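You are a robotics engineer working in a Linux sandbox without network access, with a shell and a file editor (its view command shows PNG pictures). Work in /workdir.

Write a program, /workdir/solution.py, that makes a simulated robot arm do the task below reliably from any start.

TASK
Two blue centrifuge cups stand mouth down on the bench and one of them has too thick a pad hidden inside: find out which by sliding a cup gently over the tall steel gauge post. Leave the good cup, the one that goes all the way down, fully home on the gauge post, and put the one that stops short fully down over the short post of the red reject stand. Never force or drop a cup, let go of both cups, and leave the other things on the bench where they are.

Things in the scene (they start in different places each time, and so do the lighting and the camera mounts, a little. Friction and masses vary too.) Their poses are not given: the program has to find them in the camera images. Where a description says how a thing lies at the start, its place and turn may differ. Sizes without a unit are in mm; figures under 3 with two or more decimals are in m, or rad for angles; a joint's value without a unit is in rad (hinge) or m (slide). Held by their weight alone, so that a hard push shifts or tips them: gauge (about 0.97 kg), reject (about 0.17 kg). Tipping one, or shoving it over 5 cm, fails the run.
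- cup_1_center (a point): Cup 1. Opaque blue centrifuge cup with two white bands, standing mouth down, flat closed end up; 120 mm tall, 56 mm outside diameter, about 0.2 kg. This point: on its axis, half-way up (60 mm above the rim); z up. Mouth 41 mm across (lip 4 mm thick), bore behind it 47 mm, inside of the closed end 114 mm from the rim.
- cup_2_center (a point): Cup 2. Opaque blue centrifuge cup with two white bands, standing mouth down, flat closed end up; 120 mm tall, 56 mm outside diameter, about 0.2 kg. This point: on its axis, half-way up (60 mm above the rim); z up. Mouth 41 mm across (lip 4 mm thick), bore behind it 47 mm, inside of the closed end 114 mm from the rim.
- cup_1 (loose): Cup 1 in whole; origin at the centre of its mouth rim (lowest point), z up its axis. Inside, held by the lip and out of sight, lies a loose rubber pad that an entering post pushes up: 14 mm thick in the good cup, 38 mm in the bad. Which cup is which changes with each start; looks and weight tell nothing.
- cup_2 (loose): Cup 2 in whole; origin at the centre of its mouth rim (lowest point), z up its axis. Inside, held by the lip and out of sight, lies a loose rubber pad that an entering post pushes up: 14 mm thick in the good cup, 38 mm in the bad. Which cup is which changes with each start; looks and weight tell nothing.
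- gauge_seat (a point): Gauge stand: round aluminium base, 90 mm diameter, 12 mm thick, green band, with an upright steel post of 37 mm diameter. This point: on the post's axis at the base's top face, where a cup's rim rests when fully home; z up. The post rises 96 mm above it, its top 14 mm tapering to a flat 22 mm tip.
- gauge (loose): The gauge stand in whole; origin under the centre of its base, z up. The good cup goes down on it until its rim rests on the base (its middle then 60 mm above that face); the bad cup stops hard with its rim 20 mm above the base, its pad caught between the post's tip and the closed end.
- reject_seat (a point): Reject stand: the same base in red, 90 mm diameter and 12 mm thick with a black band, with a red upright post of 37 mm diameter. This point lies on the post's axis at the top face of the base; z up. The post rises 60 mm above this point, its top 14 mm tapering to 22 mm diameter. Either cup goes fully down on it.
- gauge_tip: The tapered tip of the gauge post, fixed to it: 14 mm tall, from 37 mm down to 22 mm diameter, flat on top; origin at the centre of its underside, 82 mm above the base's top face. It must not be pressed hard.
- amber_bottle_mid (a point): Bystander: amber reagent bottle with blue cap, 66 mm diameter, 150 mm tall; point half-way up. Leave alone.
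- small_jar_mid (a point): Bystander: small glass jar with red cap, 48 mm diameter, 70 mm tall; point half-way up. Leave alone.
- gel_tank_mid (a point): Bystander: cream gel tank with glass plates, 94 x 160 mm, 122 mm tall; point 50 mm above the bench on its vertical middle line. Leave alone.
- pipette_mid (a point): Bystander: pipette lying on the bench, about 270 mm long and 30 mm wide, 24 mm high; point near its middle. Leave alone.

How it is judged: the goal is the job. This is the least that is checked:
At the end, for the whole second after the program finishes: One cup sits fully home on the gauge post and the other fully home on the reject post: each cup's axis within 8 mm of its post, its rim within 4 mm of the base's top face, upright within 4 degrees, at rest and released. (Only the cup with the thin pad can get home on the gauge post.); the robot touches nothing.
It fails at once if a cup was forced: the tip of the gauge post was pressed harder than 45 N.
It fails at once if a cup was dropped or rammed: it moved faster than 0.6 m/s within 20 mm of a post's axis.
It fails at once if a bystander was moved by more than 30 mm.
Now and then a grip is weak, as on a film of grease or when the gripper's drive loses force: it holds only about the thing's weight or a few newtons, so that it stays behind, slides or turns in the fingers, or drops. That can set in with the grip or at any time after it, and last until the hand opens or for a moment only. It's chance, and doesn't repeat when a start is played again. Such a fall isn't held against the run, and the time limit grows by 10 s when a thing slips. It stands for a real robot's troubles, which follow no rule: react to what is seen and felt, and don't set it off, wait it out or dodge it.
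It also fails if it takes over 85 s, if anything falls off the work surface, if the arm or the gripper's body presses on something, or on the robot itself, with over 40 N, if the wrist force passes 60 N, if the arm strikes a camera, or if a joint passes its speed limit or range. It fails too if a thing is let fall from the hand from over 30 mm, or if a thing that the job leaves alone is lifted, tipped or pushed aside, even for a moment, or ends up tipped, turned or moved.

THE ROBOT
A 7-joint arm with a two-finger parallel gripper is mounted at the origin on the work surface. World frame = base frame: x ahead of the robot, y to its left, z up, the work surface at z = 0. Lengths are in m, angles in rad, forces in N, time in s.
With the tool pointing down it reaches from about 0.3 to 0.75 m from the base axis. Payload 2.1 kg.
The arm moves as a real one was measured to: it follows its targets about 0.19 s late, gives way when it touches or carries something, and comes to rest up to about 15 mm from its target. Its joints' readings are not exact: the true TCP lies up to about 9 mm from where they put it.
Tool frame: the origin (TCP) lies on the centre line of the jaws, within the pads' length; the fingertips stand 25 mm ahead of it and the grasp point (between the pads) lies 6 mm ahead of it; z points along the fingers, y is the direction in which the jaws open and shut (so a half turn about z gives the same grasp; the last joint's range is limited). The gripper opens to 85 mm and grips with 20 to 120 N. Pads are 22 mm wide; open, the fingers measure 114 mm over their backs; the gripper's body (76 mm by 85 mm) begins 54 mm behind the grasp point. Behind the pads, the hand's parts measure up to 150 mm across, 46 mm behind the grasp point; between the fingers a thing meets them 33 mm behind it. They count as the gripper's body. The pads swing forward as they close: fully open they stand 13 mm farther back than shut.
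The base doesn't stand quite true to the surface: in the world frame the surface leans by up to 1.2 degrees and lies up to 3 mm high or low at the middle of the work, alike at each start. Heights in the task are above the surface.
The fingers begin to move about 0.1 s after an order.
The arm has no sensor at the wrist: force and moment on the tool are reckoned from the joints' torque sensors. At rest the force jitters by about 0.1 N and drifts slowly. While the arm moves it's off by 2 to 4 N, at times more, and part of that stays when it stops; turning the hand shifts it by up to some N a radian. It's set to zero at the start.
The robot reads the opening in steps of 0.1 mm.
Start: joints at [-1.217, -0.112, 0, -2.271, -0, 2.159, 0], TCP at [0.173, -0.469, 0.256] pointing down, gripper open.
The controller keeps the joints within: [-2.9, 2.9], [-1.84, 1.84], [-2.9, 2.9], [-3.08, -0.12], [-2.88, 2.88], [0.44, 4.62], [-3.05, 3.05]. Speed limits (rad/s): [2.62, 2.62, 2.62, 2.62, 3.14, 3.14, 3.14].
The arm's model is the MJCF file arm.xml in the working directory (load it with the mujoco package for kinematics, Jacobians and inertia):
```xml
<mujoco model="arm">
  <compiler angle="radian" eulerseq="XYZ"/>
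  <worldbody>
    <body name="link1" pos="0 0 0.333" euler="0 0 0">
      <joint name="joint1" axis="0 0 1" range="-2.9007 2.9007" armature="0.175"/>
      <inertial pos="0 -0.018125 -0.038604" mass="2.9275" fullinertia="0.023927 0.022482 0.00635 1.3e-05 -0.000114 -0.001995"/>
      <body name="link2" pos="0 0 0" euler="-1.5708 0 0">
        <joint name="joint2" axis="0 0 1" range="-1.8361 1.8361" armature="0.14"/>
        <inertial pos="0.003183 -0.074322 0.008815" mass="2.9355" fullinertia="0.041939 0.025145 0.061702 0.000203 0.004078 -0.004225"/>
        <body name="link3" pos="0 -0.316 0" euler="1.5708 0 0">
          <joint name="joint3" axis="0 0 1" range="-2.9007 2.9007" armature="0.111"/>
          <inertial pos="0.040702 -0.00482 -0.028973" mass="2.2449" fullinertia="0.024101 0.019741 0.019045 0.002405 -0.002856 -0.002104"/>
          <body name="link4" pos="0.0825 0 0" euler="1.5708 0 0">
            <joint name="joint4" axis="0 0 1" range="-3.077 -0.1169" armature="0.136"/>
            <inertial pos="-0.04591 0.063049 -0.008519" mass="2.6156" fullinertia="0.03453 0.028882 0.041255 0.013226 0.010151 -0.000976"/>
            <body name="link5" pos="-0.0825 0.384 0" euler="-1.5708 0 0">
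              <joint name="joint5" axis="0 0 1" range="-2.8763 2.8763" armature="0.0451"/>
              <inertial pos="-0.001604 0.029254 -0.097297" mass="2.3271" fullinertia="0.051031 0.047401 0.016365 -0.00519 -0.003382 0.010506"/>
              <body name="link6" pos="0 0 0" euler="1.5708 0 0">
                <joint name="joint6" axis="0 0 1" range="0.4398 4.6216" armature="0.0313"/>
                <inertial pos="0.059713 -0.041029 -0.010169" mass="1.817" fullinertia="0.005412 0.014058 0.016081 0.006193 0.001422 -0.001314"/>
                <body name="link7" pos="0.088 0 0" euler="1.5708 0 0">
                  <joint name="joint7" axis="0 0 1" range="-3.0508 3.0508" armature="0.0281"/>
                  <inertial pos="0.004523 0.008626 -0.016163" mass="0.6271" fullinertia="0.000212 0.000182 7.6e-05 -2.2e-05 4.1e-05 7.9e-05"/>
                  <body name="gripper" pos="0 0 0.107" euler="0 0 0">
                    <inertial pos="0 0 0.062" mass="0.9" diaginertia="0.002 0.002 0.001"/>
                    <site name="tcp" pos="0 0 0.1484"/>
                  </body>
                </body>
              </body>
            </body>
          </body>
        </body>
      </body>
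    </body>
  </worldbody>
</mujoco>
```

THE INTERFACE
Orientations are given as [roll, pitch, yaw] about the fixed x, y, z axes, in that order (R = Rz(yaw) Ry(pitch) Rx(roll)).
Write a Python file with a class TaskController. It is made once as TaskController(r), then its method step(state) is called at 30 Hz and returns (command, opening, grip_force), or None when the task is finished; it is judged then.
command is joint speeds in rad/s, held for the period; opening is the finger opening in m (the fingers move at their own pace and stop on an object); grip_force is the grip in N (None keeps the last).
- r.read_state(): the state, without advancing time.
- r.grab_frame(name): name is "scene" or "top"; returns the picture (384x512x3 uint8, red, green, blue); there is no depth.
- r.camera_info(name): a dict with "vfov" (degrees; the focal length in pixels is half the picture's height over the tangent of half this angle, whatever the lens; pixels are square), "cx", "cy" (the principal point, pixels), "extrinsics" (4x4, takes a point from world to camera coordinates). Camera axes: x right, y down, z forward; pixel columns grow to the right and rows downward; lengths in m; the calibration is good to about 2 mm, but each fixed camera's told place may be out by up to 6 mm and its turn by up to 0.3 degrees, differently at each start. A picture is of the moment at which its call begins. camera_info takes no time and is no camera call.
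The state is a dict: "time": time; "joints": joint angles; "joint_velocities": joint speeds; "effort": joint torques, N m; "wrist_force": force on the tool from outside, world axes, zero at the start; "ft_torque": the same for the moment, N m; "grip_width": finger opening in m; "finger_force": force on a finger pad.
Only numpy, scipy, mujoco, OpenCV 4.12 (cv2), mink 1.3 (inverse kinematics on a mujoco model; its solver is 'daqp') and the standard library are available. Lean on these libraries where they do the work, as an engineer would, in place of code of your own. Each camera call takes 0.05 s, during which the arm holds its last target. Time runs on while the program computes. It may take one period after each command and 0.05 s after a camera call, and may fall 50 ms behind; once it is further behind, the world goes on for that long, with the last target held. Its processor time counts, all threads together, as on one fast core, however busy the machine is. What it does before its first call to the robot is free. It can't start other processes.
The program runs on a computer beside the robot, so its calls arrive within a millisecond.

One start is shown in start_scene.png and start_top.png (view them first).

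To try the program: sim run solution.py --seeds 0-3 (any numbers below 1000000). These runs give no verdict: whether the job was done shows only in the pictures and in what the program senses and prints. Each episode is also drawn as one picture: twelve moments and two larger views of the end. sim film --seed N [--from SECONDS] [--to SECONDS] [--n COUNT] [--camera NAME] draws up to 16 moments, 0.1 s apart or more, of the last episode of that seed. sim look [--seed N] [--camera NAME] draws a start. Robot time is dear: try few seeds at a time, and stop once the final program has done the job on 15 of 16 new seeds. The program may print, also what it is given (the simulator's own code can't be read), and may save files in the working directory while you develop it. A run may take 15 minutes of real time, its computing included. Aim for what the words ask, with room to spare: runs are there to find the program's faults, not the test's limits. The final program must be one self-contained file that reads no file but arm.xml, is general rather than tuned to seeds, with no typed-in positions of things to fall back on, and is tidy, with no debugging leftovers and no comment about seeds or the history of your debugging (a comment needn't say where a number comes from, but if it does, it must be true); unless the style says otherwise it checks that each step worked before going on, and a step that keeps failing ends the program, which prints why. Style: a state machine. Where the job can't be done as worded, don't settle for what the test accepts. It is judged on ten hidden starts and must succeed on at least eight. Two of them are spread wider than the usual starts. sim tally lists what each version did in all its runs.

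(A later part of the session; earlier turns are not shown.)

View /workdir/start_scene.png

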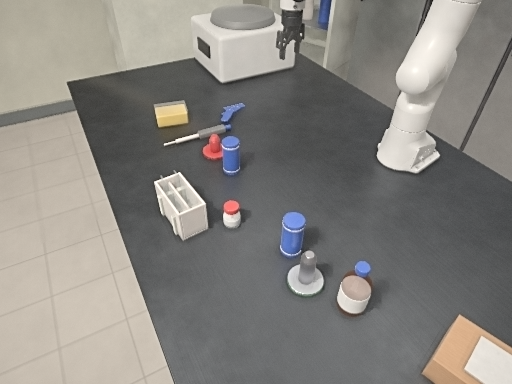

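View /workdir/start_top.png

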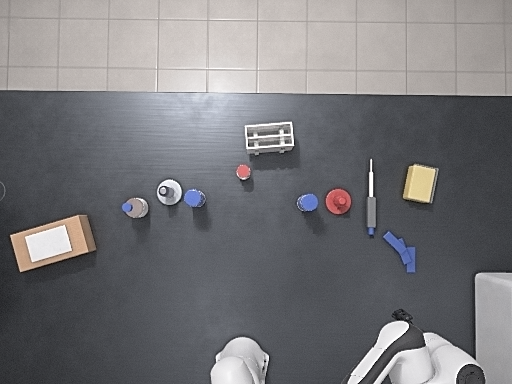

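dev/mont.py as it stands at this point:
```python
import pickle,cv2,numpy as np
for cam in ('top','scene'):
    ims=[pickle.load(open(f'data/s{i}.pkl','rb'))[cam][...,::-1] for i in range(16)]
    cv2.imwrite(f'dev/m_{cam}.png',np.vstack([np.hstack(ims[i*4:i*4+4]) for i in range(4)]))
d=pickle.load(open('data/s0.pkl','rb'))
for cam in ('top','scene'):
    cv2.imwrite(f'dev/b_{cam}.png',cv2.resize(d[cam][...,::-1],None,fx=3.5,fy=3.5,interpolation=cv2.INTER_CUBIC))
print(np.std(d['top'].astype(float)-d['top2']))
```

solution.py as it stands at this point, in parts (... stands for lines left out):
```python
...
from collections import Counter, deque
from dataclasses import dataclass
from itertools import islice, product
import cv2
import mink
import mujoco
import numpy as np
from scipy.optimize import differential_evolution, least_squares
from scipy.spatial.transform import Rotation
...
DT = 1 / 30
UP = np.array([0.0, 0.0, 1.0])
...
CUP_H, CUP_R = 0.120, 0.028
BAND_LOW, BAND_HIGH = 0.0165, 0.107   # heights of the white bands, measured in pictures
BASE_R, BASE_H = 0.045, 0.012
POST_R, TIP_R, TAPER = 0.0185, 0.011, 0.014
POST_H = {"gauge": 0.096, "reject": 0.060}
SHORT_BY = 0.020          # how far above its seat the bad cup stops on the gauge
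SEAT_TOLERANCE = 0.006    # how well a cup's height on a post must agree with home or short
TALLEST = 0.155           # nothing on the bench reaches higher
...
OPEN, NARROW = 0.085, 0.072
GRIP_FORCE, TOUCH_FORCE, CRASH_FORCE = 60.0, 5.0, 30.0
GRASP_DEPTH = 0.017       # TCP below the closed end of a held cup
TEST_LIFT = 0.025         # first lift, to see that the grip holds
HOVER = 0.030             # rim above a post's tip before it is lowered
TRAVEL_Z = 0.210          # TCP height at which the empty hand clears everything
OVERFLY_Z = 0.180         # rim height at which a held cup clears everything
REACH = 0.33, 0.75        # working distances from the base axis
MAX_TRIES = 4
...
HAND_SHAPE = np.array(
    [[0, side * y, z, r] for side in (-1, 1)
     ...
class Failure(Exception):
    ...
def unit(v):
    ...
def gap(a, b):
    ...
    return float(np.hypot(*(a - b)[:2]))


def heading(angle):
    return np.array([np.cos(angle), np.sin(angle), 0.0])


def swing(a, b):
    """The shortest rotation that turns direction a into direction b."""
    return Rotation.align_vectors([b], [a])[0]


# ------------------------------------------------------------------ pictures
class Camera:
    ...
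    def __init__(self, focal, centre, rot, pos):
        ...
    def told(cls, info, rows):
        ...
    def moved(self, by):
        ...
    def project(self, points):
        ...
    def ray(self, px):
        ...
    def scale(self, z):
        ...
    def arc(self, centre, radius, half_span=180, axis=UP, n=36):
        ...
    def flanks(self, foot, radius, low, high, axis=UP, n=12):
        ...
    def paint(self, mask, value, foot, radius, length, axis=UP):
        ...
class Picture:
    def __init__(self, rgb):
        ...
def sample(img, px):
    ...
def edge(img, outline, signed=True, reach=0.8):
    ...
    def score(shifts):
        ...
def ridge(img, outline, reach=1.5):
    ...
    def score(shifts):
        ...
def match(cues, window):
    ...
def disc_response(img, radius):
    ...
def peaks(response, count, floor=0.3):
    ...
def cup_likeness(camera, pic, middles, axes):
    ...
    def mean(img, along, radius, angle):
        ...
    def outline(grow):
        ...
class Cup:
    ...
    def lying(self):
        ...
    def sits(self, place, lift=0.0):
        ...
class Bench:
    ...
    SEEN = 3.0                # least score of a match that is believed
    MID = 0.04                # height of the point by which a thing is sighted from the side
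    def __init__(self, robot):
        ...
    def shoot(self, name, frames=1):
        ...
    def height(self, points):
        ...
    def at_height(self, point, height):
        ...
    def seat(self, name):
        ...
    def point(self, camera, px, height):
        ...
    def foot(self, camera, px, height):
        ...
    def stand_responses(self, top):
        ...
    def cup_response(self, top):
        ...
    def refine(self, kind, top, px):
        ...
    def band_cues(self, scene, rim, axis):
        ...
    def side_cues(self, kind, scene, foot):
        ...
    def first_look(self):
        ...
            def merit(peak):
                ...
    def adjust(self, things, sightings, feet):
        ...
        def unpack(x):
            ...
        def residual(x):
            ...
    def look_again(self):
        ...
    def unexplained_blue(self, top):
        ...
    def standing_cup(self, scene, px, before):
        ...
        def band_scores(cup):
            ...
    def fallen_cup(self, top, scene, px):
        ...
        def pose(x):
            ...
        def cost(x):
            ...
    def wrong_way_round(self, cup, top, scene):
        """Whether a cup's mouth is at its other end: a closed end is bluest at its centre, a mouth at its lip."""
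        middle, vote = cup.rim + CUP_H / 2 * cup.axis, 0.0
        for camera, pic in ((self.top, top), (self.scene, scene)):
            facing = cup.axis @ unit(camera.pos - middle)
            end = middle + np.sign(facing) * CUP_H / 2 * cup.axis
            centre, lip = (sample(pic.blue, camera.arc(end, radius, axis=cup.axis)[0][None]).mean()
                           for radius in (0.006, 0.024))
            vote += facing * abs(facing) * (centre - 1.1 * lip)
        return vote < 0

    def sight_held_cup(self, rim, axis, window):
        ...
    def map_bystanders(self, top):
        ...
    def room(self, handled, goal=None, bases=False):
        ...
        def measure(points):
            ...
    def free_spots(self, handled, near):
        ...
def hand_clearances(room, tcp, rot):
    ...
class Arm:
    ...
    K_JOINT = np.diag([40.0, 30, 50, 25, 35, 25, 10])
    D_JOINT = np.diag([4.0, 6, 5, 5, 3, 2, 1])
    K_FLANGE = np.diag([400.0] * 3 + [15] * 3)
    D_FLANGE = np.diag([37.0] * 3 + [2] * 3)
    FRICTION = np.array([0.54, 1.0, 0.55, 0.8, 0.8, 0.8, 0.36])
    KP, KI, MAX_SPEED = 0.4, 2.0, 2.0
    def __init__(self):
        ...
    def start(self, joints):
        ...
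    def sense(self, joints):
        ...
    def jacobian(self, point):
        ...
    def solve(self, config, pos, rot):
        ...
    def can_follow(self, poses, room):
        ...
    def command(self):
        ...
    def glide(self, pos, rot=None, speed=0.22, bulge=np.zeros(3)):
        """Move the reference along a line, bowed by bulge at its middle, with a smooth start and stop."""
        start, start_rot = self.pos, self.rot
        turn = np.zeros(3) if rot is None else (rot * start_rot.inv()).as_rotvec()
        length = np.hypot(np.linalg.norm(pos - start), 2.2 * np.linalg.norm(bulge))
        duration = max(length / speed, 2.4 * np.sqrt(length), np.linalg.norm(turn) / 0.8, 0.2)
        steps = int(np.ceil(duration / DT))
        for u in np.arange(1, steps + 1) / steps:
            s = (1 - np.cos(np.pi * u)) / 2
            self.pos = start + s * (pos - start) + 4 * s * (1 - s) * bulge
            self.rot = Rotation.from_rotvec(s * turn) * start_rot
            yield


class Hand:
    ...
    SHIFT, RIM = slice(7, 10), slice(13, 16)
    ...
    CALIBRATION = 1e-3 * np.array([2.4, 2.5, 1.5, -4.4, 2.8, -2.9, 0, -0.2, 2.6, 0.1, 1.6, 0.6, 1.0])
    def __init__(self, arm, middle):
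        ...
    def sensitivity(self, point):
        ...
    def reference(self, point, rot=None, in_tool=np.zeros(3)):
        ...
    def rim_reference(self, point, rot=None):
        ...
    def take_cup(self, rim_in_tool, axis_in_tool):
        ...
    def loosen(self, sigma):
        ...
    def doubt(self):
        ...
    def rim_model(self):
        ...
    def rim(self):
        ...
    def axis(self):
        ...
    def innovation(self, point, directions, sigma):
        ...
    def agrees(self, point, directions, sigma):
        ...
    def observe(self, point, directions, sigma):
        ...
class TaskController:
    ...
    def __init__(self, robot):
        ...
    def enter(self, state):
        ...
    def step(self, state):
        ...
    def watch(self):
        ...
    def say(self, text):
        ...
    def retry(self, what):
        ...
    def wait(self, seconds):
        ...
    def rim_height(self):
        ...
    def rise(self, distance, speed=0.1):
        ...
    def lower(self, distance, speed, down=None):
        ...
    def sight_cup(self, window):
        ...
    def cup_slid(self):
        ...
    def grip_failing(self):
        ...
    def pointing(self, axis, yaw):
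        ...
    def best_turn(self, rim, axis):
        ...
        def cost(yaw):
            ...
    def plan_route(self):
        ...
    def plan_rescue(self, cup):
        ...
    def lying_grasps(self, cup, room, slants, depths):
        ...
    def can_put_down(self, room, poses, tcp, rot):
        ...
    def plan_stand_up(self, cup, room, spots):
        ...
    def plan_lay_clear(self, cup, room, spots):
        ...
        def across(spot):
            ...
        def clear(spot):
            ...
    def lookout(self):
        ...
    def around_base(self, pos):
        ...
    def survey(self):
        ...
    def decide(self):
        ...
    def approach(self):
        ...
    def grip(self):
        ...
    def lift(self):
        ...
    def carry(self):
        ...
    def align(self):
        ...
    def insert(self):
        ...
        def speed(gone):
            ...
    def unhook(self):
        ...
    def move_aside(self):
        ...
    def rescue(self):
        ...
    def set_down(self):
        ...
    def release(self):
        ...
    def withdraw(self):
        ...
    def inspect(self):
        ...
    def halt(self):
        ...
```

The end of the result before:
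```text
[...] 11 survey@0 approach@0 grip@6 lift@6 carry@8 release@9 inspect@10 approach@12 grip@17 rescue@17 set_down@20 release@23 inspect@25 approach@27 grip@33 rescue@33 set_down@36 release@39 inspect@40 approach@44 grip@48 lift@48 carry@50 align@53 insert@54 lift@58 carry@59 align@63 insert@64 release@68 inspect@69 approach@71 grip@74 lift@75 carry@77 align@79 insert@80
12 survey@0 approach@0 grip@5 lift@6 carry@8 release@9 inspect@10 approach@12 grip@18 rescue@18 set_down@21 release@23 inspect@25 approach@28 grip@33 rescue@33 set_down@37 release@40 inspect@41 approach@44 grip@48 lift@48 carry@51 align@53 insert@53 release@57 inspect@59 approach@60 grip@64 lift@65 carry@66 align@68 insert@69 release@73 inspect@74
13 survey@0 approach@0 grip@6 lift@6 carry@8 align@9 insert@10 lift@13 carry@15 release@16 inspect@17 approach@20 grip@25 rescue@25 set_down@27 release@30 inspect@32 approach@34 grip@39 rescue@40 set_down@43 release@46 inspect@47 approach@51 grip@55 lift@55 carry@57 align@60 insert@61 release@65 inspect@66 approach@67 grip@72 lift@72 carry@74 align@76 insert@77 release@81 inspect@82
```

```bash
cd /workdir; sim film --seed 12 --from 15 --to 44 --n 16
```

```bash
cd /workdir; sed -n '/^class TaskController/,$p' solution.py; awk 'length>120{print FILENAME": "FNR}' solution.py
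```

```text
picture: /workdir/pics/part_1_12.png
```

```text
class TaskController:
    """Each state is a generator that yields once per period and returns the next state.

    survey > decide > approach > grip > lift > carry > align > insert > release > withdraw > inspect > decide
    A cup that stops short goes from insert straight to lift, bound for the reject stand.
    One that catches on a post goes through unhook back to align.
    One that slides, will not go on, or has fallen over is put on the bench (move_aside or rescue,
    then set_down) and taken afresh.  A step that keeps failing leads to halt.
    """

    def __init__(self, robot):
        self.arm, self.bench, self.hand = Arm(), Bench(robot), None
        self.state = robot.read_state()
        self.arm.start(self.state["joints"])
        self.start_pos = self.arm.pos
        self.opening, self.holding = OPEN, False
        self.forces = deque(maxlen=3)
        self.tries = Counter()
        self.cup = self.goal = None       # the cup being handled and the place it is bound for
        self.spare = None                 # where the other cup stood
        self.grasp = self.landing = None  # planned poses: on the cup, and where a fallen cup is put down
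        self.route = None                 # bulge and rim height of the way to the goal
        self.aim = np.zeros(3)            # correction of the post's position, learnt by touch
        self.sidestep = 0.0               # correction of the grasp along the jaws
        self.catches, self.regrip = 0, False
        self.enter(self.survey)

    def enter(self, state):
        self.current, self.running = state, state()

    def step(self, state):
        self.state = state
        self.arm.sense(state["joints"])
        self.forces.append(np.array(state["wrist_force"]))
        while True:
            try:
                if self.current != self.halt:
                    self.watch()
                next(self.running)
                return self.arm.command(), self.opening, GRIP_FORCE
            except StopIteration as finished:
                if finished.value is None:
                    return None
                self.enter(finished.value)
            except Failure as why:
                self.say(f"giving up: {why}")
                self.enter(self.halt)

    def watch(self):
        """Checks that can interrupt any state."""
        if np.linalg.norm(self.forces, axis=1).min() > CRASH_FORCE:
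            raise Failure("the hand ran into something")
        if self.holding and self.state["grip_width"] < 2 * CUP_R - 0.008:
            self.holding = False
            self.retry("the cup slipped out of the fingers")
            self.enter(self.release)

    # -- moving and sensing

    def say(self, text):
        print(f"{self.state['time']:5.1f} s  {text}")

    def retry(self, what):
        self.tries[what] += 1
        if self.tries[what] >= MAX_TRIES:
            raise Failure(f"{what}, {MAX_TRIES} times")
        self.say(what)

    def wait(self, seconds):
        for _ in range(round(seconds / DT)):
            yield

    def rim_height(self):
        return self.bench.height(self.hand.rim())

    def rise(self, distance, speed=0.1):
        yield from self.arm.glide(self.arm.pos + max(distance, 0) * self.bench.normal, speed=speed)

    def lower(self, distance, speed, down=None):
        """Lower the hand until it touches (True) or has gone the distance (False).

        speed is a function of the distance gone.
        """
        down = -self.bench.normal if down is None else down
        start, gone, rate = self.arm.pos, 0.0, 0.0
        at_rest = self.forces[-1][2]
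        free = [at_rest + 2.0]            # the reading rises a little as soon as the arm goes down
        touched = False
        while gone < distance and not touched:
            rate += np.clip(min(speed(gone), 0.01 + 3 * (distance - gone)) - rate, -0.3 * DT, 0.3 * DT)
            gone += rate * DT
            self.arm.pos = start + gone * down
            yield
            if 0.006 < gone < 0.022:
                free.append(min(self.forces[-1][2], at_rest + 4.0))
            touched = min(force[2] for force in self.forces) - np.median(free) > TOUCH_FORCE
        if touched:
            self.arm.yielding = True
            yield from self.arm.glide(self.arm.tcp + 0.002 * down)
        return touched

    def sight_cup(self, window):
        """Look at the held cup: a point on its rim's line of sight, the directions across it, the noise."""
        axis = self.hand.axis()
        ray = self.bench.sight_held_cup(self.hand.rim(), axis, window)
        if ray is None:
            return None
        side = unit(np.cross(ray, UP))
        return self.bench.scene.pos - BAND_LOW * axis, np.array([side, np.cross(side, ray)]), 0.001

    def cup_slid(self):
        """Update the held cup from a picture, and tell whether it has moved in the fingers."""
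        sighting = self.sight_cup(12)
        if sighting is None:
            return False
        slid = not self.hand.agrees(*sighting)
        if slid:
            self.hand.loosen([0.005, 0.0, 0.015])
        self.hand.observe(*sighting)
        return slid

    def grip_failing(self):
        return self.cup_slid() or self.state["finger_force"] < GRIP_FORCE / 3

    # -- planning

    def pointing(self, axis, yaw):
        """The tool's orientation when it points against an axis."""
        return swing(UP, axis) * Rotation.from_euler("xyz", [np.pi, 0, yaw])

    def best_turn(self, rim, axis):
        """The hand's orientation on a cup at this pose: clear of the neighbours, with little turning."""
        now = self.arm.rot.as_euler("xyz")[2]
        yaws = now + np.radians(np.arange(-170, 171, 10))
        yaws = yaws[abs(yaws - np.arctan2(rim[1], rim[0])) < 2.2]
        room, tcp = self.bench.room(self.cup, self.goal), rim + (CUP_H - GRASP_DEPTH) * axis
        lean = swing(UP, axis)

        def cost(yaw):
            rot = lean * Rotation.from_euler("xyz", [np.pi, 0, yaw])
            return (np.maximum(0.03 - hand_clearances(room, tcp, rot), 0) ** 2).sum() + 5e-5 * abs(yaw - now)

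        return self.pointing(axis, min(yaws, key=cost))

    def plan_route(self):
        """Bulge and rim height of the way to the goal: over bare bench if there is such a way."""
        start, end = self.hand.rim(), self.bench.stands[self.goal]
        start = self.bench.at_height(start, 0)
        tip = max(BASE_H + POST_H[name] for name in (self.goal, self.cup.place) if name in POST_H)
        room = self.bench.room(self.cup, self.goal)
        across = unit(np.cross(UP, end - start))
        s = np.linspace(0, 1, 40)[:, None]
        for bulge in sorted(np.arange(-0.16, 0.161, 0.02), key=abs):
            path = start + s * (end - start) + 4 * s * (1 - s) * bulge * across
            radius = np.linalg.norm(path[:, :2], axis=1)
            clear = np.min([room(path + h * UP) for h in (0.02, 0.07, CUP_H)], 0) - CUP_R
            needed = np.clip(min(clear[0], clear[-1]) - 0.003, 0.012, 0.030)
            if clear.min() > needed and REACH[0] < radius.min() and radius.max() < REACH[1]:
                return bulge * across, tip + HOVER
        return np.zeros(3), OVERFLY_Z

    def plan_rescue(self, cup):
        """A grasp on a lying cup and the pose (rim, tool orientation) to put it down in, or None."""
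        if cup.axis[2] < -0.5:
            raise Failure("a cup stands mouth up")
        room = self.bench.room(cup)
        spots = self.bench.free_spots(cup, self.bench.origin)
        plans = [self.plan_stand_up, self.plan_lay_clear]
        if abs(cup.axis @ unit(self.bench.scene.pos - cup.rim)) < 0.3:
            plans.reverse()       # seen side on, its two ends look alike
        return plans[0](cup, room, spots) or plans[1](cup, room, spots)

    def lying_grasps(self, cup, room, slants, depths):
        """Feasible grasps across a lying cup, at depths from its closed end, with the poses that lead through them."""
        down = unit(cup.axis * cup.axis[2] - UP)
        narrower = np.where(HAND_SHAPE[:, 1] != 0, (OPEN - NARROW) / 2, 0)
        for slant, depth, flip in product(np.radians(slants), depths, (1, -1)):
            forward = np.cos(slant) * down - np.sin(slant) * cup.axis
            jaw = flip * unit(np.cross(cup.axis, forward))
            rot = Rotation.from_matrix(np.c_[np.cross(jaw, forward), jaw, forward])
            tcp = cup.rim + (CUP_H - depth) * cup.axis - 0.011 * forward
            poses = [(self.bench.at_height(tcp, TRAVEL_Z), rot), (tcp, rot), (tcp + OVERFLY_Z * UP, rot)]
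            if (hand_clearances(room, tcp, rot) + narrower).min() > 0.002 and self.arm.can_follow(poses, room):
                yield tcp, rot, poses

    def can_put_down(self, room, poses, tcp, rot):
        rest = [(tcp + OVERFLY_Z * UP, rot), (tcp, rot), (self.bench.at_height(tcp, TRAVEL_Z), rot), self.lookout()]
        return hand_clearances(room, tcp, rot).min() > 0.012 and self.arm.can_follow(poses + rest, room)

    def plan_stand_up(self, cup, room, spots):
        """Take the closed end at a slant, and stand the cup with the hand slanted the other way."""
        for tcp, rot, poses in islice(self.lying_grasps(cup, room, (35, 25, 45), (0.018, 0.026)), 4):
            for spot, turn in product(spots[:24:4], (0, 0.7, -0.7, 1.4, -1.4)):
                outward = heading(np.arctan2(spot[1], spot[0]) + turn)
                move = Rotation.align_vectors([self.bench.normal, outward], [cup.axis, rot.apply(UP)], [np.inf, 1])[0]
                if self.can_put_down(room, poses, spot + move.apply(tcp - cup.rim), move * rot):
                    return (tcp, rot), (spot, move * rot)
        return None

    def plan_lay_clear(self, cup, room, spots):
        """Take the cup from straight above, and lay it across the arm's reach with room at both ends."""
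        def across(spot):
            return unit(np.cross(UP, spot))

        def clear(spot):
            along = np.linspace(-0.15, 0.15, 9)[:, None]
            return room(spot + along * across(spot) + np.maximum(abs(along), CUP_R) * UP).min()

        spots = sorted(spots, key=lambda spot: 0.2 * gap(spot, self.bench.origin) - min(clear(spot), 0.09))[:4]
        for tcp, rot, poses in islice(self.lying_grasps(cup, room, [0], (0.060, 0.045, 0.075, 0.030, 0.090)), 4):
            for spot, sense in product(spots, (1, -1)):
                axis = sense * across(spot)
                move = Rotation.align_vectors([axis, -UP], [cup.axis, rot.apply(UP)])[0]
                rim = spot + CUP_R * UP - CUP_H / 2 * axis
                if self.can_put_down(room, poses, rim + move.apply(tcp - cup.rim), move * rot):
                    return (tcp, rot), (rim, move * rot)
        return None

    def lookout(self):
        """A pose that leaves both cameras a clear view of the working area."""
        return np.array([0.30, np.clip(self.arm.pos[1], -0.15, 0.15), 0.34]), self.pointing(UP, 0.0)

    def around_base(self, pos):
        """The bulge that keeps the way to pos from cutting too near the arm's base."""
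        middle = (self.arm.pos + pos) / 2 * [1, 1, 0]
        return unit(middle) * max(REACH[0] + 0.02 - np.linalg.norm(middle), 0)

    # -- states

    def survey(self):
        while not self.bench.first_look():
            self.retry("could not find both cups and both stands")
            yield
        self.hand = Hand(self.arm, self.bench.origin)
        return self.decide

    def decide(self):
        """Choose the next move from where the cups are."""
        yield
        cups = self.bench.cups
        home = {cup.place: cup for cup in cups if cup.place != "bench" and cup.sits(cup.place)}
        if len(home) == 2:
            self.say("done: the good cup is home on the gauge, the bad one on the reject stand")
            return None
        loose = [cup for cup in cups if cup not in home.values() and not cup.lying]
        fallen = [cup for cup in cups if cup.lying]
        perched = [cup for cup in loose if cup.place != "bench"]
        self.goal = "reject" if "gauge" in home else "gauge"
        if fallen and (plan := self.plan_rescue(fallen[0])):
            self.cup, (self.grasp, self.landing) = fallen[0], plan
        elif not loose:
            raise Failure("a cup has fallen over where the hand cannot stand it up")
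        elif perched:
            self.cup = perched[0]
            if self.cup.sits("gauge", SHORT_BY):
                self.cup, self.goal = (home["reject"], "bench") if "reject" in home else (self.cup, "reject")
        elif self.spare is not None:
            self.cup = min(loose, key=lambda cup: gap(cup.rim, self.spare))
        else:
            self.cup = min(loose, key=lambda cup: gap(cup.rim, self.arm.tcp) + gap(cup.rim, self.bench.seat("gauge")))
        self.spare = next(cup.rim for cup in cups if cup is not self.cup)
        self.tries["picks"] += 1
        if self.tries["picks"] > 2 * MAX_TRIES:
            raise Failure("the cups will not stay home on their posts")
        return self.approach

    def approach(self):
        """Bring the open fingers down around the cup."""
        cup = self.cup
        if cup.lying:
            self.opening, back = NARROW, self.bench.normal
        else:
            self.grasp = cup.rim + (CUP_H - GRASP_DEPTH) * cup.axis, self.best_turn(cup.rim, cup.axis)
            back = cup.axis
        tcp, rot = self.grasp
        distance = max(0.06, (TRAVEL_Z - tcp[2]) / back[2])
        above = tcp + distance * back + rot.apply([0, self.sidestep, 0])
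        if above[2] > self.arm.pos[2]:
            yield from self.rise(above[2] - self.arm.pos[2], 0.2)
        yield from self.arm.glide(self.hand.reference(above), rot, bulge=self.around_base(above))
        yield from self.arm.glide(self.hand.reference(above))
        end = self.arm.pos - distance * back
        touched = yield from self.lower(distance, lambda gone: 0.09 if distance - gone > 0.05 else 0.05, -back)
        if touched and np.linalg.norm(self.arm.tcp - end) > 0.010:
            self.retry("a finger touched something on its way down to the cup")
            self.sidestep = -0.008 if self.sidestep > 0 else 0.008
            self.hand.doubt()
            self.spare = cup.rim
            return self.withdraw
        yield from self.wait(0.3)
        return self.grip

    def grip(self):
        self.arm.yielding = True
        self.opening = 0.0
        widths = deque(maxlen=6)
        for _ in range(60):
            yield
            widths.append(self.state["grip_width"])
            if widths[-1] < NARROW - 0.005 and np.ptp(widths) < 0.0004:
                break
        if abs(widths[-1] - 2 * CUP_R) > 0.006:
            self.retry("the fingers did not close on a cup")
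            self.hand.doubt()
            return self.release
        self.holding, self.regrip, self.catches, self.sidestep = True, False, 0, 0.0
        cup, (tcp, rot) = self.cup, self.grasp
        self.hand.take_cup(rot.inv().apply(cup.rim - tcp), rot.inv().apply(cup.axis))
        # The jaws push the cup sideways.  A cup that was not squarely on the bench is known less well.
        sigma = [0.0015, 0.010, 0.0005] if cup.square else [0.003, 0.010, 0.003]
        self.hand.observe(cup.rim, self.arm.axes.T, sigma)
        if cup.lying:
            return self.rescue
        if (sighting := self.sight_cup(5)) and self.hand.agrees(*sighting):
            self.hand.observe(*sighting)
        if not cup.square:
            clear = 0.0 if cup.place in POST_H else 0.015
            level = swing(cup.axis, self.bench.normal) * rot
            yield from self.arm.glide(self.hand.rim_reference(self.hand.rim() + clear * UP, level), level, 0.03)
        return self.move_aside if self.goal == "bench" else self.lift

    def lift(self):
        """Raise the cup straight up until it is clear, and see that it comes along."""
        self.route, self.aim = self.plan_route(), np.zeros(3)
        self.arm.yielding = self.cup.place != "bench"
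        yield from self.rise(TEST_LIFT)
        yield from self.wait(0.2)
        failing = self.grip_failing()
        if not failing:
            yield from self.rise(self.route[1] - self.rim_height())
            self.arm.yielding = False
            yield from self.wait(0.2)
            if not self.grip_failing():
                return self.carry
        self.retry("the cup slides in the fingers")
        if self.cup.place == "bench":
            return self.set_down if self.cup.square else self.move_aside
        self.goal, self.regrip = self.cup.place, True
        return self.insert if failing else self.align

    def carry(self):
        bulge, height = self.route
        rot = self.best_turn(self.bench.seat(self.goal), self.bench.normal)
        end = self.hand.rim_reference(self.bench.at_height(self.bench.seat(self.goal), height), rot)
        yield from self.arm.glide(end, rot, 0.18, bulge)
        return self.align

    def align(self):
        """Bring the mouth over the post, by eye."""
        hover = self.bench.seat(self.goal) + (POST_H[self.goal] + HOVER) * self.bench.normal + self.aim
        yield from self.wait(0.2)
        for _ in range(4):
            if self.cup_slid():
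                self.say("the cup has moved in the fingers")
            shift = self.hand.rim_reference(hover) - self.arm.pos
            yield from self.arm.glide(self.arm.pos + shift)
            if np.linalg.norm(shift) < 0.003:
                break
            yield from self.wait(0.3)
        return self.insert

    def insert(self):
        """Slide the cup down the post until it stops, and judge it by where that is."""
        post, seat = POST_H[self.goal], self.bench.seat(self.goal)
        travel = self.rim_height() - BASE_H

        def speed(gone):
            left = travel - gone
            self.arm.yielding = left < post - 0.008
            return 0.055 if SHORT_BY + 0.015 < left < post - TAPER - 0.005 else 0.030

        touched = yield from self.lower(travel + 0.020, speed)
        lift = self.rim_height() - BASE_H
        self.say(f"the cup stopped {1000 * lift:.0f} mm above the {self.goal} seat")
        if lift > SHORT_BY + SEAT_TOLERANCE:
            return self.unhook
        short = self.goal == "gauge" and touched and lift > SHORT_BY - SEAT_TOLERANCE
        if short and not self.regrip and not any(cup.place == "reject" for cup in self.bench.cups):
            self.cup.rim, self.cup.axis = seat + lift * self.bench.normal, self.bench.normal
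            self.cup.place, self.cup.square = "gauge", False
            self.goal = "reject"
            return self.lift
        return self.release

    def unhook(self):
        """Learn from where the cup caught on the post, and lift it off for another try."""
        self.catches += 1
        tip = self.bench.seat(self.goal) + POST_H[self.goal] * self.bench.normal
        if self.catches == 2 or self.rim_height() > self.bench.height(tip) - 0.004:
            # The rim rests on the flat tip: that fixes its height, and the camera will give the rest.
            self.hand.doubt()
            self.hand.loosen([0.005, 0.0, 0.015])
            self.hand.observe(tip, self.bench.normal[None], 0.0015)
            self.aim = np.zeros(3)
        else:
            # The taper has pushed the cup towards the post's axis: go on a little further that way.
            pushed = (self.hand.rim() - tip - self.aim) * [1, 1, 0]
            self.aim = self.aim + pushed + 0.0015 * unit(pushed)
        yield from self.rise(self.bench.height(tip) + HOVER - self.rim_height())
        self.arm.yielding = False
        if self.catches < MAX_TRIES:
            return self.align
        self.retry(f"the cup will not go on the {self.goal} post")
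        return self.move_aside

    def move_aside(self):
        """Take the cup to a free place on the bench."""
        spots = self.bench.free_spots(self.cup, self.hand.rim())
        if not spots:
            raise Failure("there is no free place to put a cup down")
        yield from self.rise(OVERFLY_Z - self.rim_height())
        self.arm.yielding = False
        rot = self.best_turn(spots[0], self.bench.normal)
        yield from self.arm.glide(self.hand.rim_reference(spots[0] + OVERFLY_Z * UP, rot), rot, 0.18)
        return self.set_down

    def rescue(self):
        """Lift a lying cup and turn it, over the place where it is to be put down."""
        rim, rot = self.landing
        self.say("picking up a fallen cup")
        self.arm.yielding = False
        yield from self.rise(OVERFLY_Z, 0.15)
        yield from self.arm.glide(self.hand.rim_reference(rim + OVERFLY_Z * UP, rot), rot, 0.18)
        return self.set_down

    def set_down(self):
        """Lower the cup until it touches the bench."""
        yield from self.wait(0.2)
        travel = self.rim_height() - CUP_R * np.hypot(*self.hand.axis()[:2])
        yield from self.lower(travel + 0.025, lambda gone: 0.12 if travel - gone > 0.04 else 0.035)
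        return self.release

    def release(self):
        self.holding, self.opening = False, NARROW if self.cup.lying else OPEN
        for _ in range(60):
            yield
            if self.state["grip_width"] > self.opening - 0.005:
                return self.withdraw
        raise Failure("the fingers do not open")

    def withdraw(self):
        self.arm.yielding = False
        yield from self.rise(max(TRAVEL_Z + 0.02 - self.arm.pos[2], 0.05), 0.15)
        self.opening = OPEN
        return self.inspect

    def inspect(self):
        """Draw the arm back out of the cameras' way and look where everything is."""
        yield from self.arm.glide(*self.lookout())
        yield from self.wait(0.2)
        self.bench.look_again()
        while len(self.bench.cups) < 2:
            self.retry("a cup is not to be seen")
            aside = self.start_pos * [1, 1, 0] + self.arm.pos[2] * UP
            yield from self.arm.glide(aside, bulge=self.around_base(aside))
            self.bench.look_again()
        return self.decide

    def halt(self):
        """Stop where the arm is, pressing on nothing."""
        self.arm.yielding = True
        yield from self.arm.glide(self.arm.tcp)
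```

View /workdir/pics/part_1_12.png

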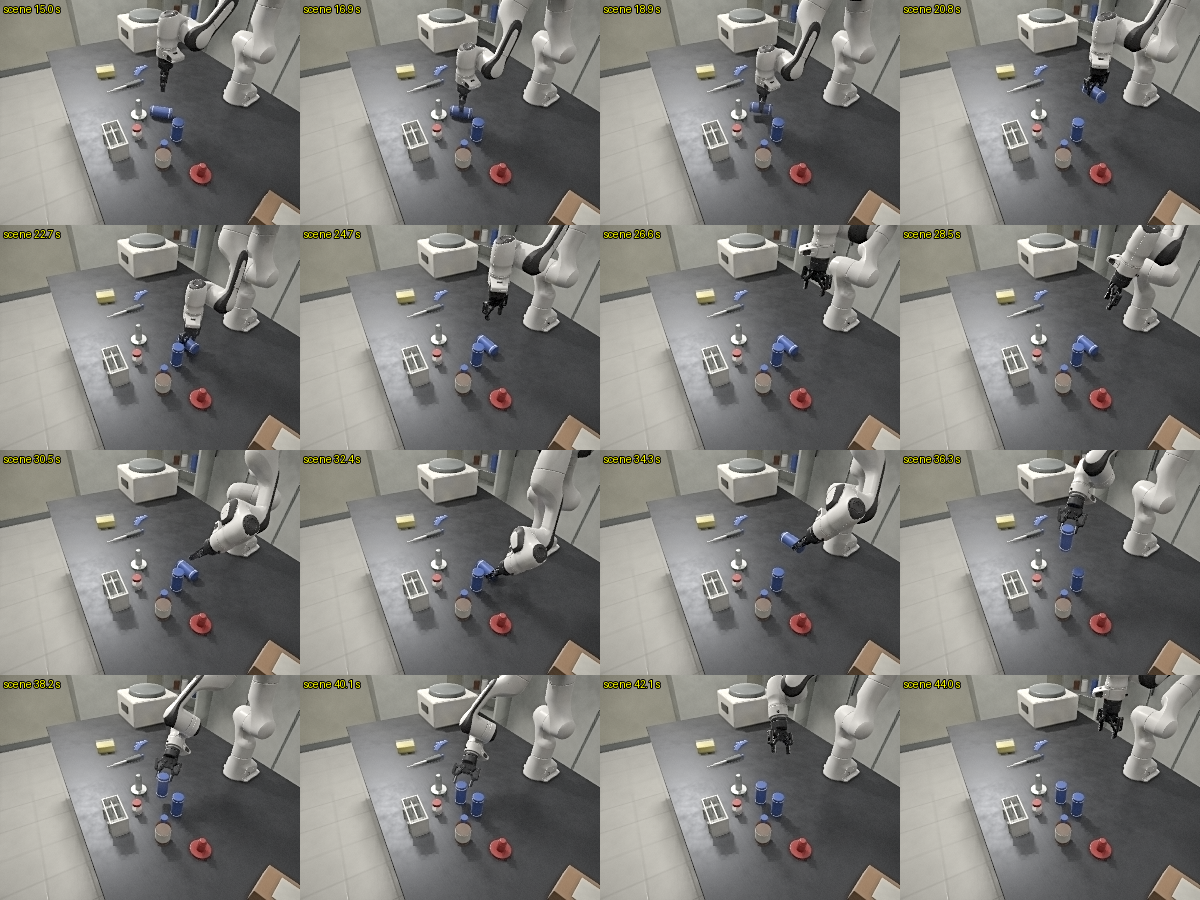

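```bash
cd /workdir; python - <<'E'
s=open('solution.py').read()
def rep(a,b):
    global s
    assert s.count(a)==1,(s.count(a),a); s=s.replace(a,b)
rep('''        if self.holding and self.state["grip_width"] < 2 * CUP_R - 0.008:
''','''        closed_by = 2 * CUP_R - self.state["grip_width"]
        pinching = self.state["finger_force"] > GRIP_FORCE / 3
        if self.holding and closed_by > (0.020 if pinching else 0.008):
''')
rep("- 0.003, 0.012, 0.030)","- 0.003, 0.018, 0.030)")
rep("np.linalg.norm(turn) / 0.8, 0.2)","np.linalg.norm(turn) / 0.9, 0.2)")
rep("lambda gone: 0.09 if distance - gone > 0.05 else 0.05","lambda gone: 0.12 if distance - gone > 0.06 else 0.055")
rep("{1000 * lift:.0f}","{round(1000 * lift)}")
rep('''        self.catches, self.regrip = 0, False
''','''        self.catches = 0                  # how often the cup has caught on a post in this grip
        self.regrip = False               # the grip is failing: let go on the post, however high
''')
rep('''    def pointing(self, axis, yaw):
        """The tool's orientation when it points against an axis."""
        return swing(UP, axis) * Rotation.from_euler("xyz", [np.pi, 0, yaw])

''','')
rep('''def swing(a, b):''','''def pointing_down(yaw):
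    return Rotation.from_euler("xyz", [np.pi, 0, yaw])


def swing(a, b):''')
rep('''            rot = lean * Rotation.from_euler("xyz", [np.pi, 0, yaw])
            return (np.maximum(0.03 - hand_clearances(room, tcp, rot), 0) ** 2).sum() + 5e-5 * abs(yaw - now)

        return self.pointing(axis, min(yaws, key=cost))''','''            crowding = np.maximum(0.03 - hand_clearances(room, tcp, lean * pointing_down(yaw)), 0)
            return (crowding ** 2).sum() + 5e-5 * abs(yaw - now)

        return lean * pointing_down(min(yaws, key=cost))''')
rep("self.pointing(UP, 0.0)","pointing_down(0.0)")
rep('''        start, end = self.hand.rim(), self.bench.stands[self.goal]
        start = self.bench.at_height(start, 0)
''','''        start, end = self.bench.at_height(self.hand.rim(), 0), self.bench.stands[self.goal]
''')
rep('''        self.holding, self.opening = False, NARROW if self.cup.lying else OPEN
''','''        self.holding = False
        self.opening = NARROW if self.cup.lying else OPEN
''')
open('solution.py','w').write(s)
E
cat > dev/t9.py <<'E'
import sys,pickle; sys.path.insert(0,'.')
src=open('solution.py').read().replace("        return vote < 0","        V.append(round(float(vote))); return vote < 0"); V=[]; exec(src)
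class R:
    def __init__(s,d): s.d=d
    def grab_frame(s,n): return s.d[n]
    def camera_info(s,n): return s.d[n+'_info']
for i in range(16):
    b=Bench(R(pickle.load(open(f'data/s{i}.pkl','rb')))); b.first_look(); b.look_again()
print(sorted(V)); V.clear()
class R2:
    def __init__(s,D): s.D=D; s.t=0
    def grab_frame(s,n): return [x for x in s.D['frames'] if x[1]==n and x[0]>=s.t][0][2]
    def camera_info(s,n): return s.D['info'][n]
D=pickle.load(open('dev/drops/b0.pkl','rb')); r=R2(D); b=Bench(r); b.first_look(); r.t=46; b.look_again(); print(V)
E
python dev/t9.py
```

```text
[19, 19, 20, 20, 22, 23, 23, 25, 25, 25, 26, 26, 26, 26, 26, 27, 27, 27, 28, 28, 28, 28, 29, 29, 29, 30, 30, 30, 30, 30, 31, 31]
[-71]
```

```bash
cd /workdir; sim run solution.py --seeds 500-507 | tee dev/final1.txt
```

```text
seed 500: ran (33.37 s, 0.08 s of it while the program computed)
  peaks (forces smoothed over 0.04 s; joint_speed as a share of its limit): {'wrist_N': 9.04, 'joint_speed': 0.5}
  printed:
     13.2 s  the cup stopped 2 mm above the gauge seat
     28.9 s  the cup stopped 1 mm above the reject seat
     32.1 s  done: the good cup is home on the gauge, the bad one on the reject stand
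seed 501: ran (44.53 s, 0.08 s of it while the program computed)
  peaks (forces smoothed over 0.04 s; joint_speed as a share of its limit): {'wrist_N': 9.84, 'joint_speed': 0.47}
  printed:
     15.1 s  the cup stopped 21 mm above the gauge seat
     23.9 s  the cup stopped 1 mm above the reject seat
     39.8 s  the cup stopped 1 mm above the gauge seat
     43.2 s  done: the good cup is home on the gauge, the bad one on the reject stand
seed 502: ran (43.35 s, 0.08 s of it while the program computed)
  peaks (forces smoothed over 0.04 s; joint_speed as a share of its limit): {'wrist_N': 8.55, 'joint_speed': 0.44}
  printed:
     13.4 s  the cup stopped 22 mm above the gauge seat
     21.3 s  the cup stopped 1 mm above the reject seat
     38.6 s  the cup stopped 1 mm above the gauge seat
     42.0 s  done: the good cup is home on the gauge, the bad one on the reject stand
seed 503: ran (44.64 s, 0.07 s of it while the program computed)
  peaks (forces smoothed over 0.04 s; joint_speed as a share of its limit): {'wrist_N': 10.01, 'joint_speed': 0.42}
  printed:
     14.4 s  the cup stopped 21 mm above the gauge seat
     23.7 s  the cup stopped 0 mm above the reject seat
     40.1 s  the cup stopped 6 mm above the gauge seat
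     43.3 s  done: the good cup is home on the gauge, the bad one on the reject stand
seed 504: ran (32.24 s, 0.09 s of it while the program computed)
  peaks (forces smoothed over 0.04 s; joint_speed as a share of its limit): {'wrist_N': 10.0, 'joint_speed': 0.44}
  printed:
     14.0 s  the cup stopped 0 mm above the gauge seat
     27.9 s  the cup stopped 1 mm above the reject seat
     30.9 s  done: the good cup is home on the gauge, the bad one on the reject stand
seed 505: ran (44.71 s, 0.07 s of it while the program computed)
  peaks (forces smoothed over 0.04 s; joint_speed as a share of its limit): {'wrist_N': 9.72, 'joint_speed': 0.43}
  printed:
     14.0 s  the cup stopped 21 mm above the gauge seat
     22.4 s  the cup stopped 0 mm above the reject seat
     39.9 s  the cup stopped 1 mm above the gauge seat
     43.4 s  done: the good cup is home on the gauge, the bad one on the reject stand
seed 506: ran (34.54 s, 0.07 s of it while the program computed)
  peaks (forces smoothed over 0.04 s; joint_speed as a share of its limit): {'wrist_N': 8.3, 'joint_speed': 0.44}
  printed:
     15.1 s  the cup stopped 0 mm above the gauge seat
     30.5 s  the cup stopped 2 mm above the reject seat
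     33.2 s  done: the good cup is home on the gauge, the bad one on the reject stand
seed 507: ran (43.42 s, 0.08 s of it while the program computed)
  peaks (forces smoothed over 0.04 s; joint_speed as a share of its limit): {'wrist_N': 8.92, 'joint_speed': 0.52}
  printed:
     14.4 s  the cup stopped 21 mm above the gauge seat
     22.6 s  the cup stopped 1 mm above the reject seat
     38.6 s  the cup stopped 2 mm above the gauge seat
     42.1 s  done: the good cup is home on the gauge, the bad one on the reject stand
seed 500 drawn, picture: /workdir/pics/film_65_500.png
seed 501 drawn, picture: /workdir/pics/film_65_501.png
seed 502 drawn, picture: /workdir/pics/film_65_502.png
seed 503 drawn, picture: /workdir/pics/film_65_503.png
seed 504 drawn, picture: /workdir/pics/film_65_504.png
seed 505 drawn, picture: /workdir/pics/film_65_505.png
seed 506 drawn, picture: /workdir/pics/film_65_506.png
seed 507 drawn, picture: /workdir/pics/film_65_507.png
8 run
```

```bash
cd /workdir; sim run solution.py --seeds 508-515 | tee dev/final2.txt; python - <<'E'
import cv2,glob,numpy as np
o=[]
for i in range(500,516):
    im=cv2.imread(glob.glob(f'/workdir/pics/film_*_{i}.png')[0]); c=im[675+120:675+430,600+130:600+530].copy(); c=cv2.resize(c,None,fx=1.25,fy=1.25,interpolation=cv2.INTER_CUBIC); cv2.putText(c,str(i),(4,18),0,.6,(0,255,255),2); o.append(c)
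cv2.imwrite('/workdir/dev/m.png',np.vstack([np.hstack(o[k*4:k*4+4]) for k in range(4)]))
E
sim tally | tail -3
```

View /workdir/dev/m.png

```text
seed 508: ran (40.66 s, 0.07 s of it while the program computed)
  peaks (forces smoothed over 0.04 s; joint_speed as a share of its limit): {'wrist_N': 8.52, 'joint_speed': 0.44}
  printed:
     11.6 s  the cup stopped 21 mm above the gauge seat
     20.3 s  the cup stopped 1 mm above the reject seat
     36.4 s  the cup stopped 1 mm above the gauge seat
     39.4 s  done: the good cup is home on the gauge, the bad one on the reject stand
seed 509: ran (42.82 s, 0.1 s of it while the program computed)
  peaks (forces smoothed over 0.04 s; joint_speed as a share of its limit): {'wrist_N': 8.52, 'joint_speed': 0.43}
  printed:
     11.8 s  the cup stopped 22 mm above the gauge seat
     21.1 s  the cup stopped -1 mm above the reject seat
     38.5 s  the cup stopped 3 mm above the gauge seat
     41.5 s  done: the good cup is home on the gauge, the bad one on the reject stand
seed 510: ran (33.79 s, 0.09 s of it while the program computed)
  peaks (forces smoothed over 0.04 s; joint_speed as a share of its limit): {'wrist_N': 10.33, 'joint_speed': 0.42}
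  printed:
     13.9 s  the cup stopped 0 mm above the gauge seat
     29.2 s  the cup stopped 0 mm above the reject seat
     32.5 s  done: the good cup is home on the gauge, the bad one on the reject stand
seed 511: ran (45.2 s, 0.08 s of it while the program computed)
  peaks (forces smoothed over 0.04 s; joint_speed as a share of its limit): {'wrist_N': 8.67, 'joint_speed': 0.42}
  printed:
     13.2 s  the cup stopped 21 mm above the gauge seat
     23.2 s  the cup stopped 1 mm above the reject seat
     40.7 s  the cup stopped 1 mm above the gauge seat
     43.9 s  done: the good cup is home on the gauge, the bad one on the reject stand
seed 512: ran (43.16 s, 0.09 s of it while the program computed)
  peaks (forces smoothed over 0.04 s; joint_speed as a share of its limit): {'wrist_N': 8.42, 'joint_speed': 0.59}
  printed:
     13.3 s  the cup stopped 20 mm above the gauge seat
     22.5 s  the cup stopped -1 mm above the reject seat
     38.5 s  the cup stopped 2 mm above the gauge seat
     41.9 s  done: the good cup is home on the gauge, the bad one on the reject stand
seed 513: ran (50.69 s, 0.07 s of it while the program computed)
  peaks (forces smoothed over 0.04 s; joint_speed as a share of its limit): {'wrist_N': 10.94, 'joint_speed': 0.43}
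  printed:
     12.7 s  the cup stopped 23 mm above the gauge seat
     21.5 s  the cup stopped 3 mm above the reject seat
     29.6 s  the cup slides in the fingers
     46.7 s  the cup stopped 1 mm above the gauge seat
     49.4 s  done: the good cup is home on the gauge, the bad one on the reject stand
seed 514: ran (54.51 s, 0.09 s of it while the program computed)
  peaks (forces smoothed over 0.04 s; joint_speed as a share of its limit): {'wrist_N': 7.03, 'joint_speed': 0.48}
  printed:
      7.0 s  the cup slides in the fingers
     25.4 s  the cup stopped 21 mm above the gauge seat
     34.4 s  the cup stopped 1 mm above the reject seat
     49.8 s  the cup stopped 1 mm above the gauge seat
     53.2 s  done: the good cup is home on the gauge, the bad one on the reject stand
seed 515: ran (49.58 s, 0.09 s of it while the program computed)
  peaks (forces smoothed over 0.04 s; joint_speed as a share of its limit): {'wrist_N': 8.54, 'joint_speed': 0.52}
  printed:
      8.1 s  the cup slides in the fingers
     28.7 s  the cup stopped 1 mm above the gauge seat
     44.9 s  the cup stopped 0 mm above the reject seat
     48.3 s  done: the good cup is home on the gauge, the bad one on the reject stand
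seed 508 drawn, picture: /workdir/pics/film_73_508.png
seed 509 drawn, picture: /workdir/pics/film_73_509.png
seed 510 drawn, picture: /workdir/pics/film_73_510.png
seed 511 drawn, picture: /workdir/pics/film_73_511.png
seed 512 drawn, picture: /workdir/pics/film_73_512.png
seed 513 drawn, picture: /workdir/pics/film_73_513.png
seed 514 drawn, picture: /workdir/pics/film_73_514.png
seed 515 drawn, picture: /workdir/pics/film_73_515.png
8 run
version 10, dev/run.py: 4 runs, on seeds 8,10-11,14; peak wrist force 11 N, highest fall 124 mm, largest shift of a thing to be left alone 491 mm
version 11, dev/run.py: 4 runs, on seeds 0,11-13; peak wrist force 14 N, highest fall 158 mm, largest shift of a thing to be left alone 385 mm
version 12, solution.py as it stands: 16 runs, on seeds 500-515; peak wrist force 11 N, highest fall 2 mm, largest shift of a thing to be left alone 474 mm
```

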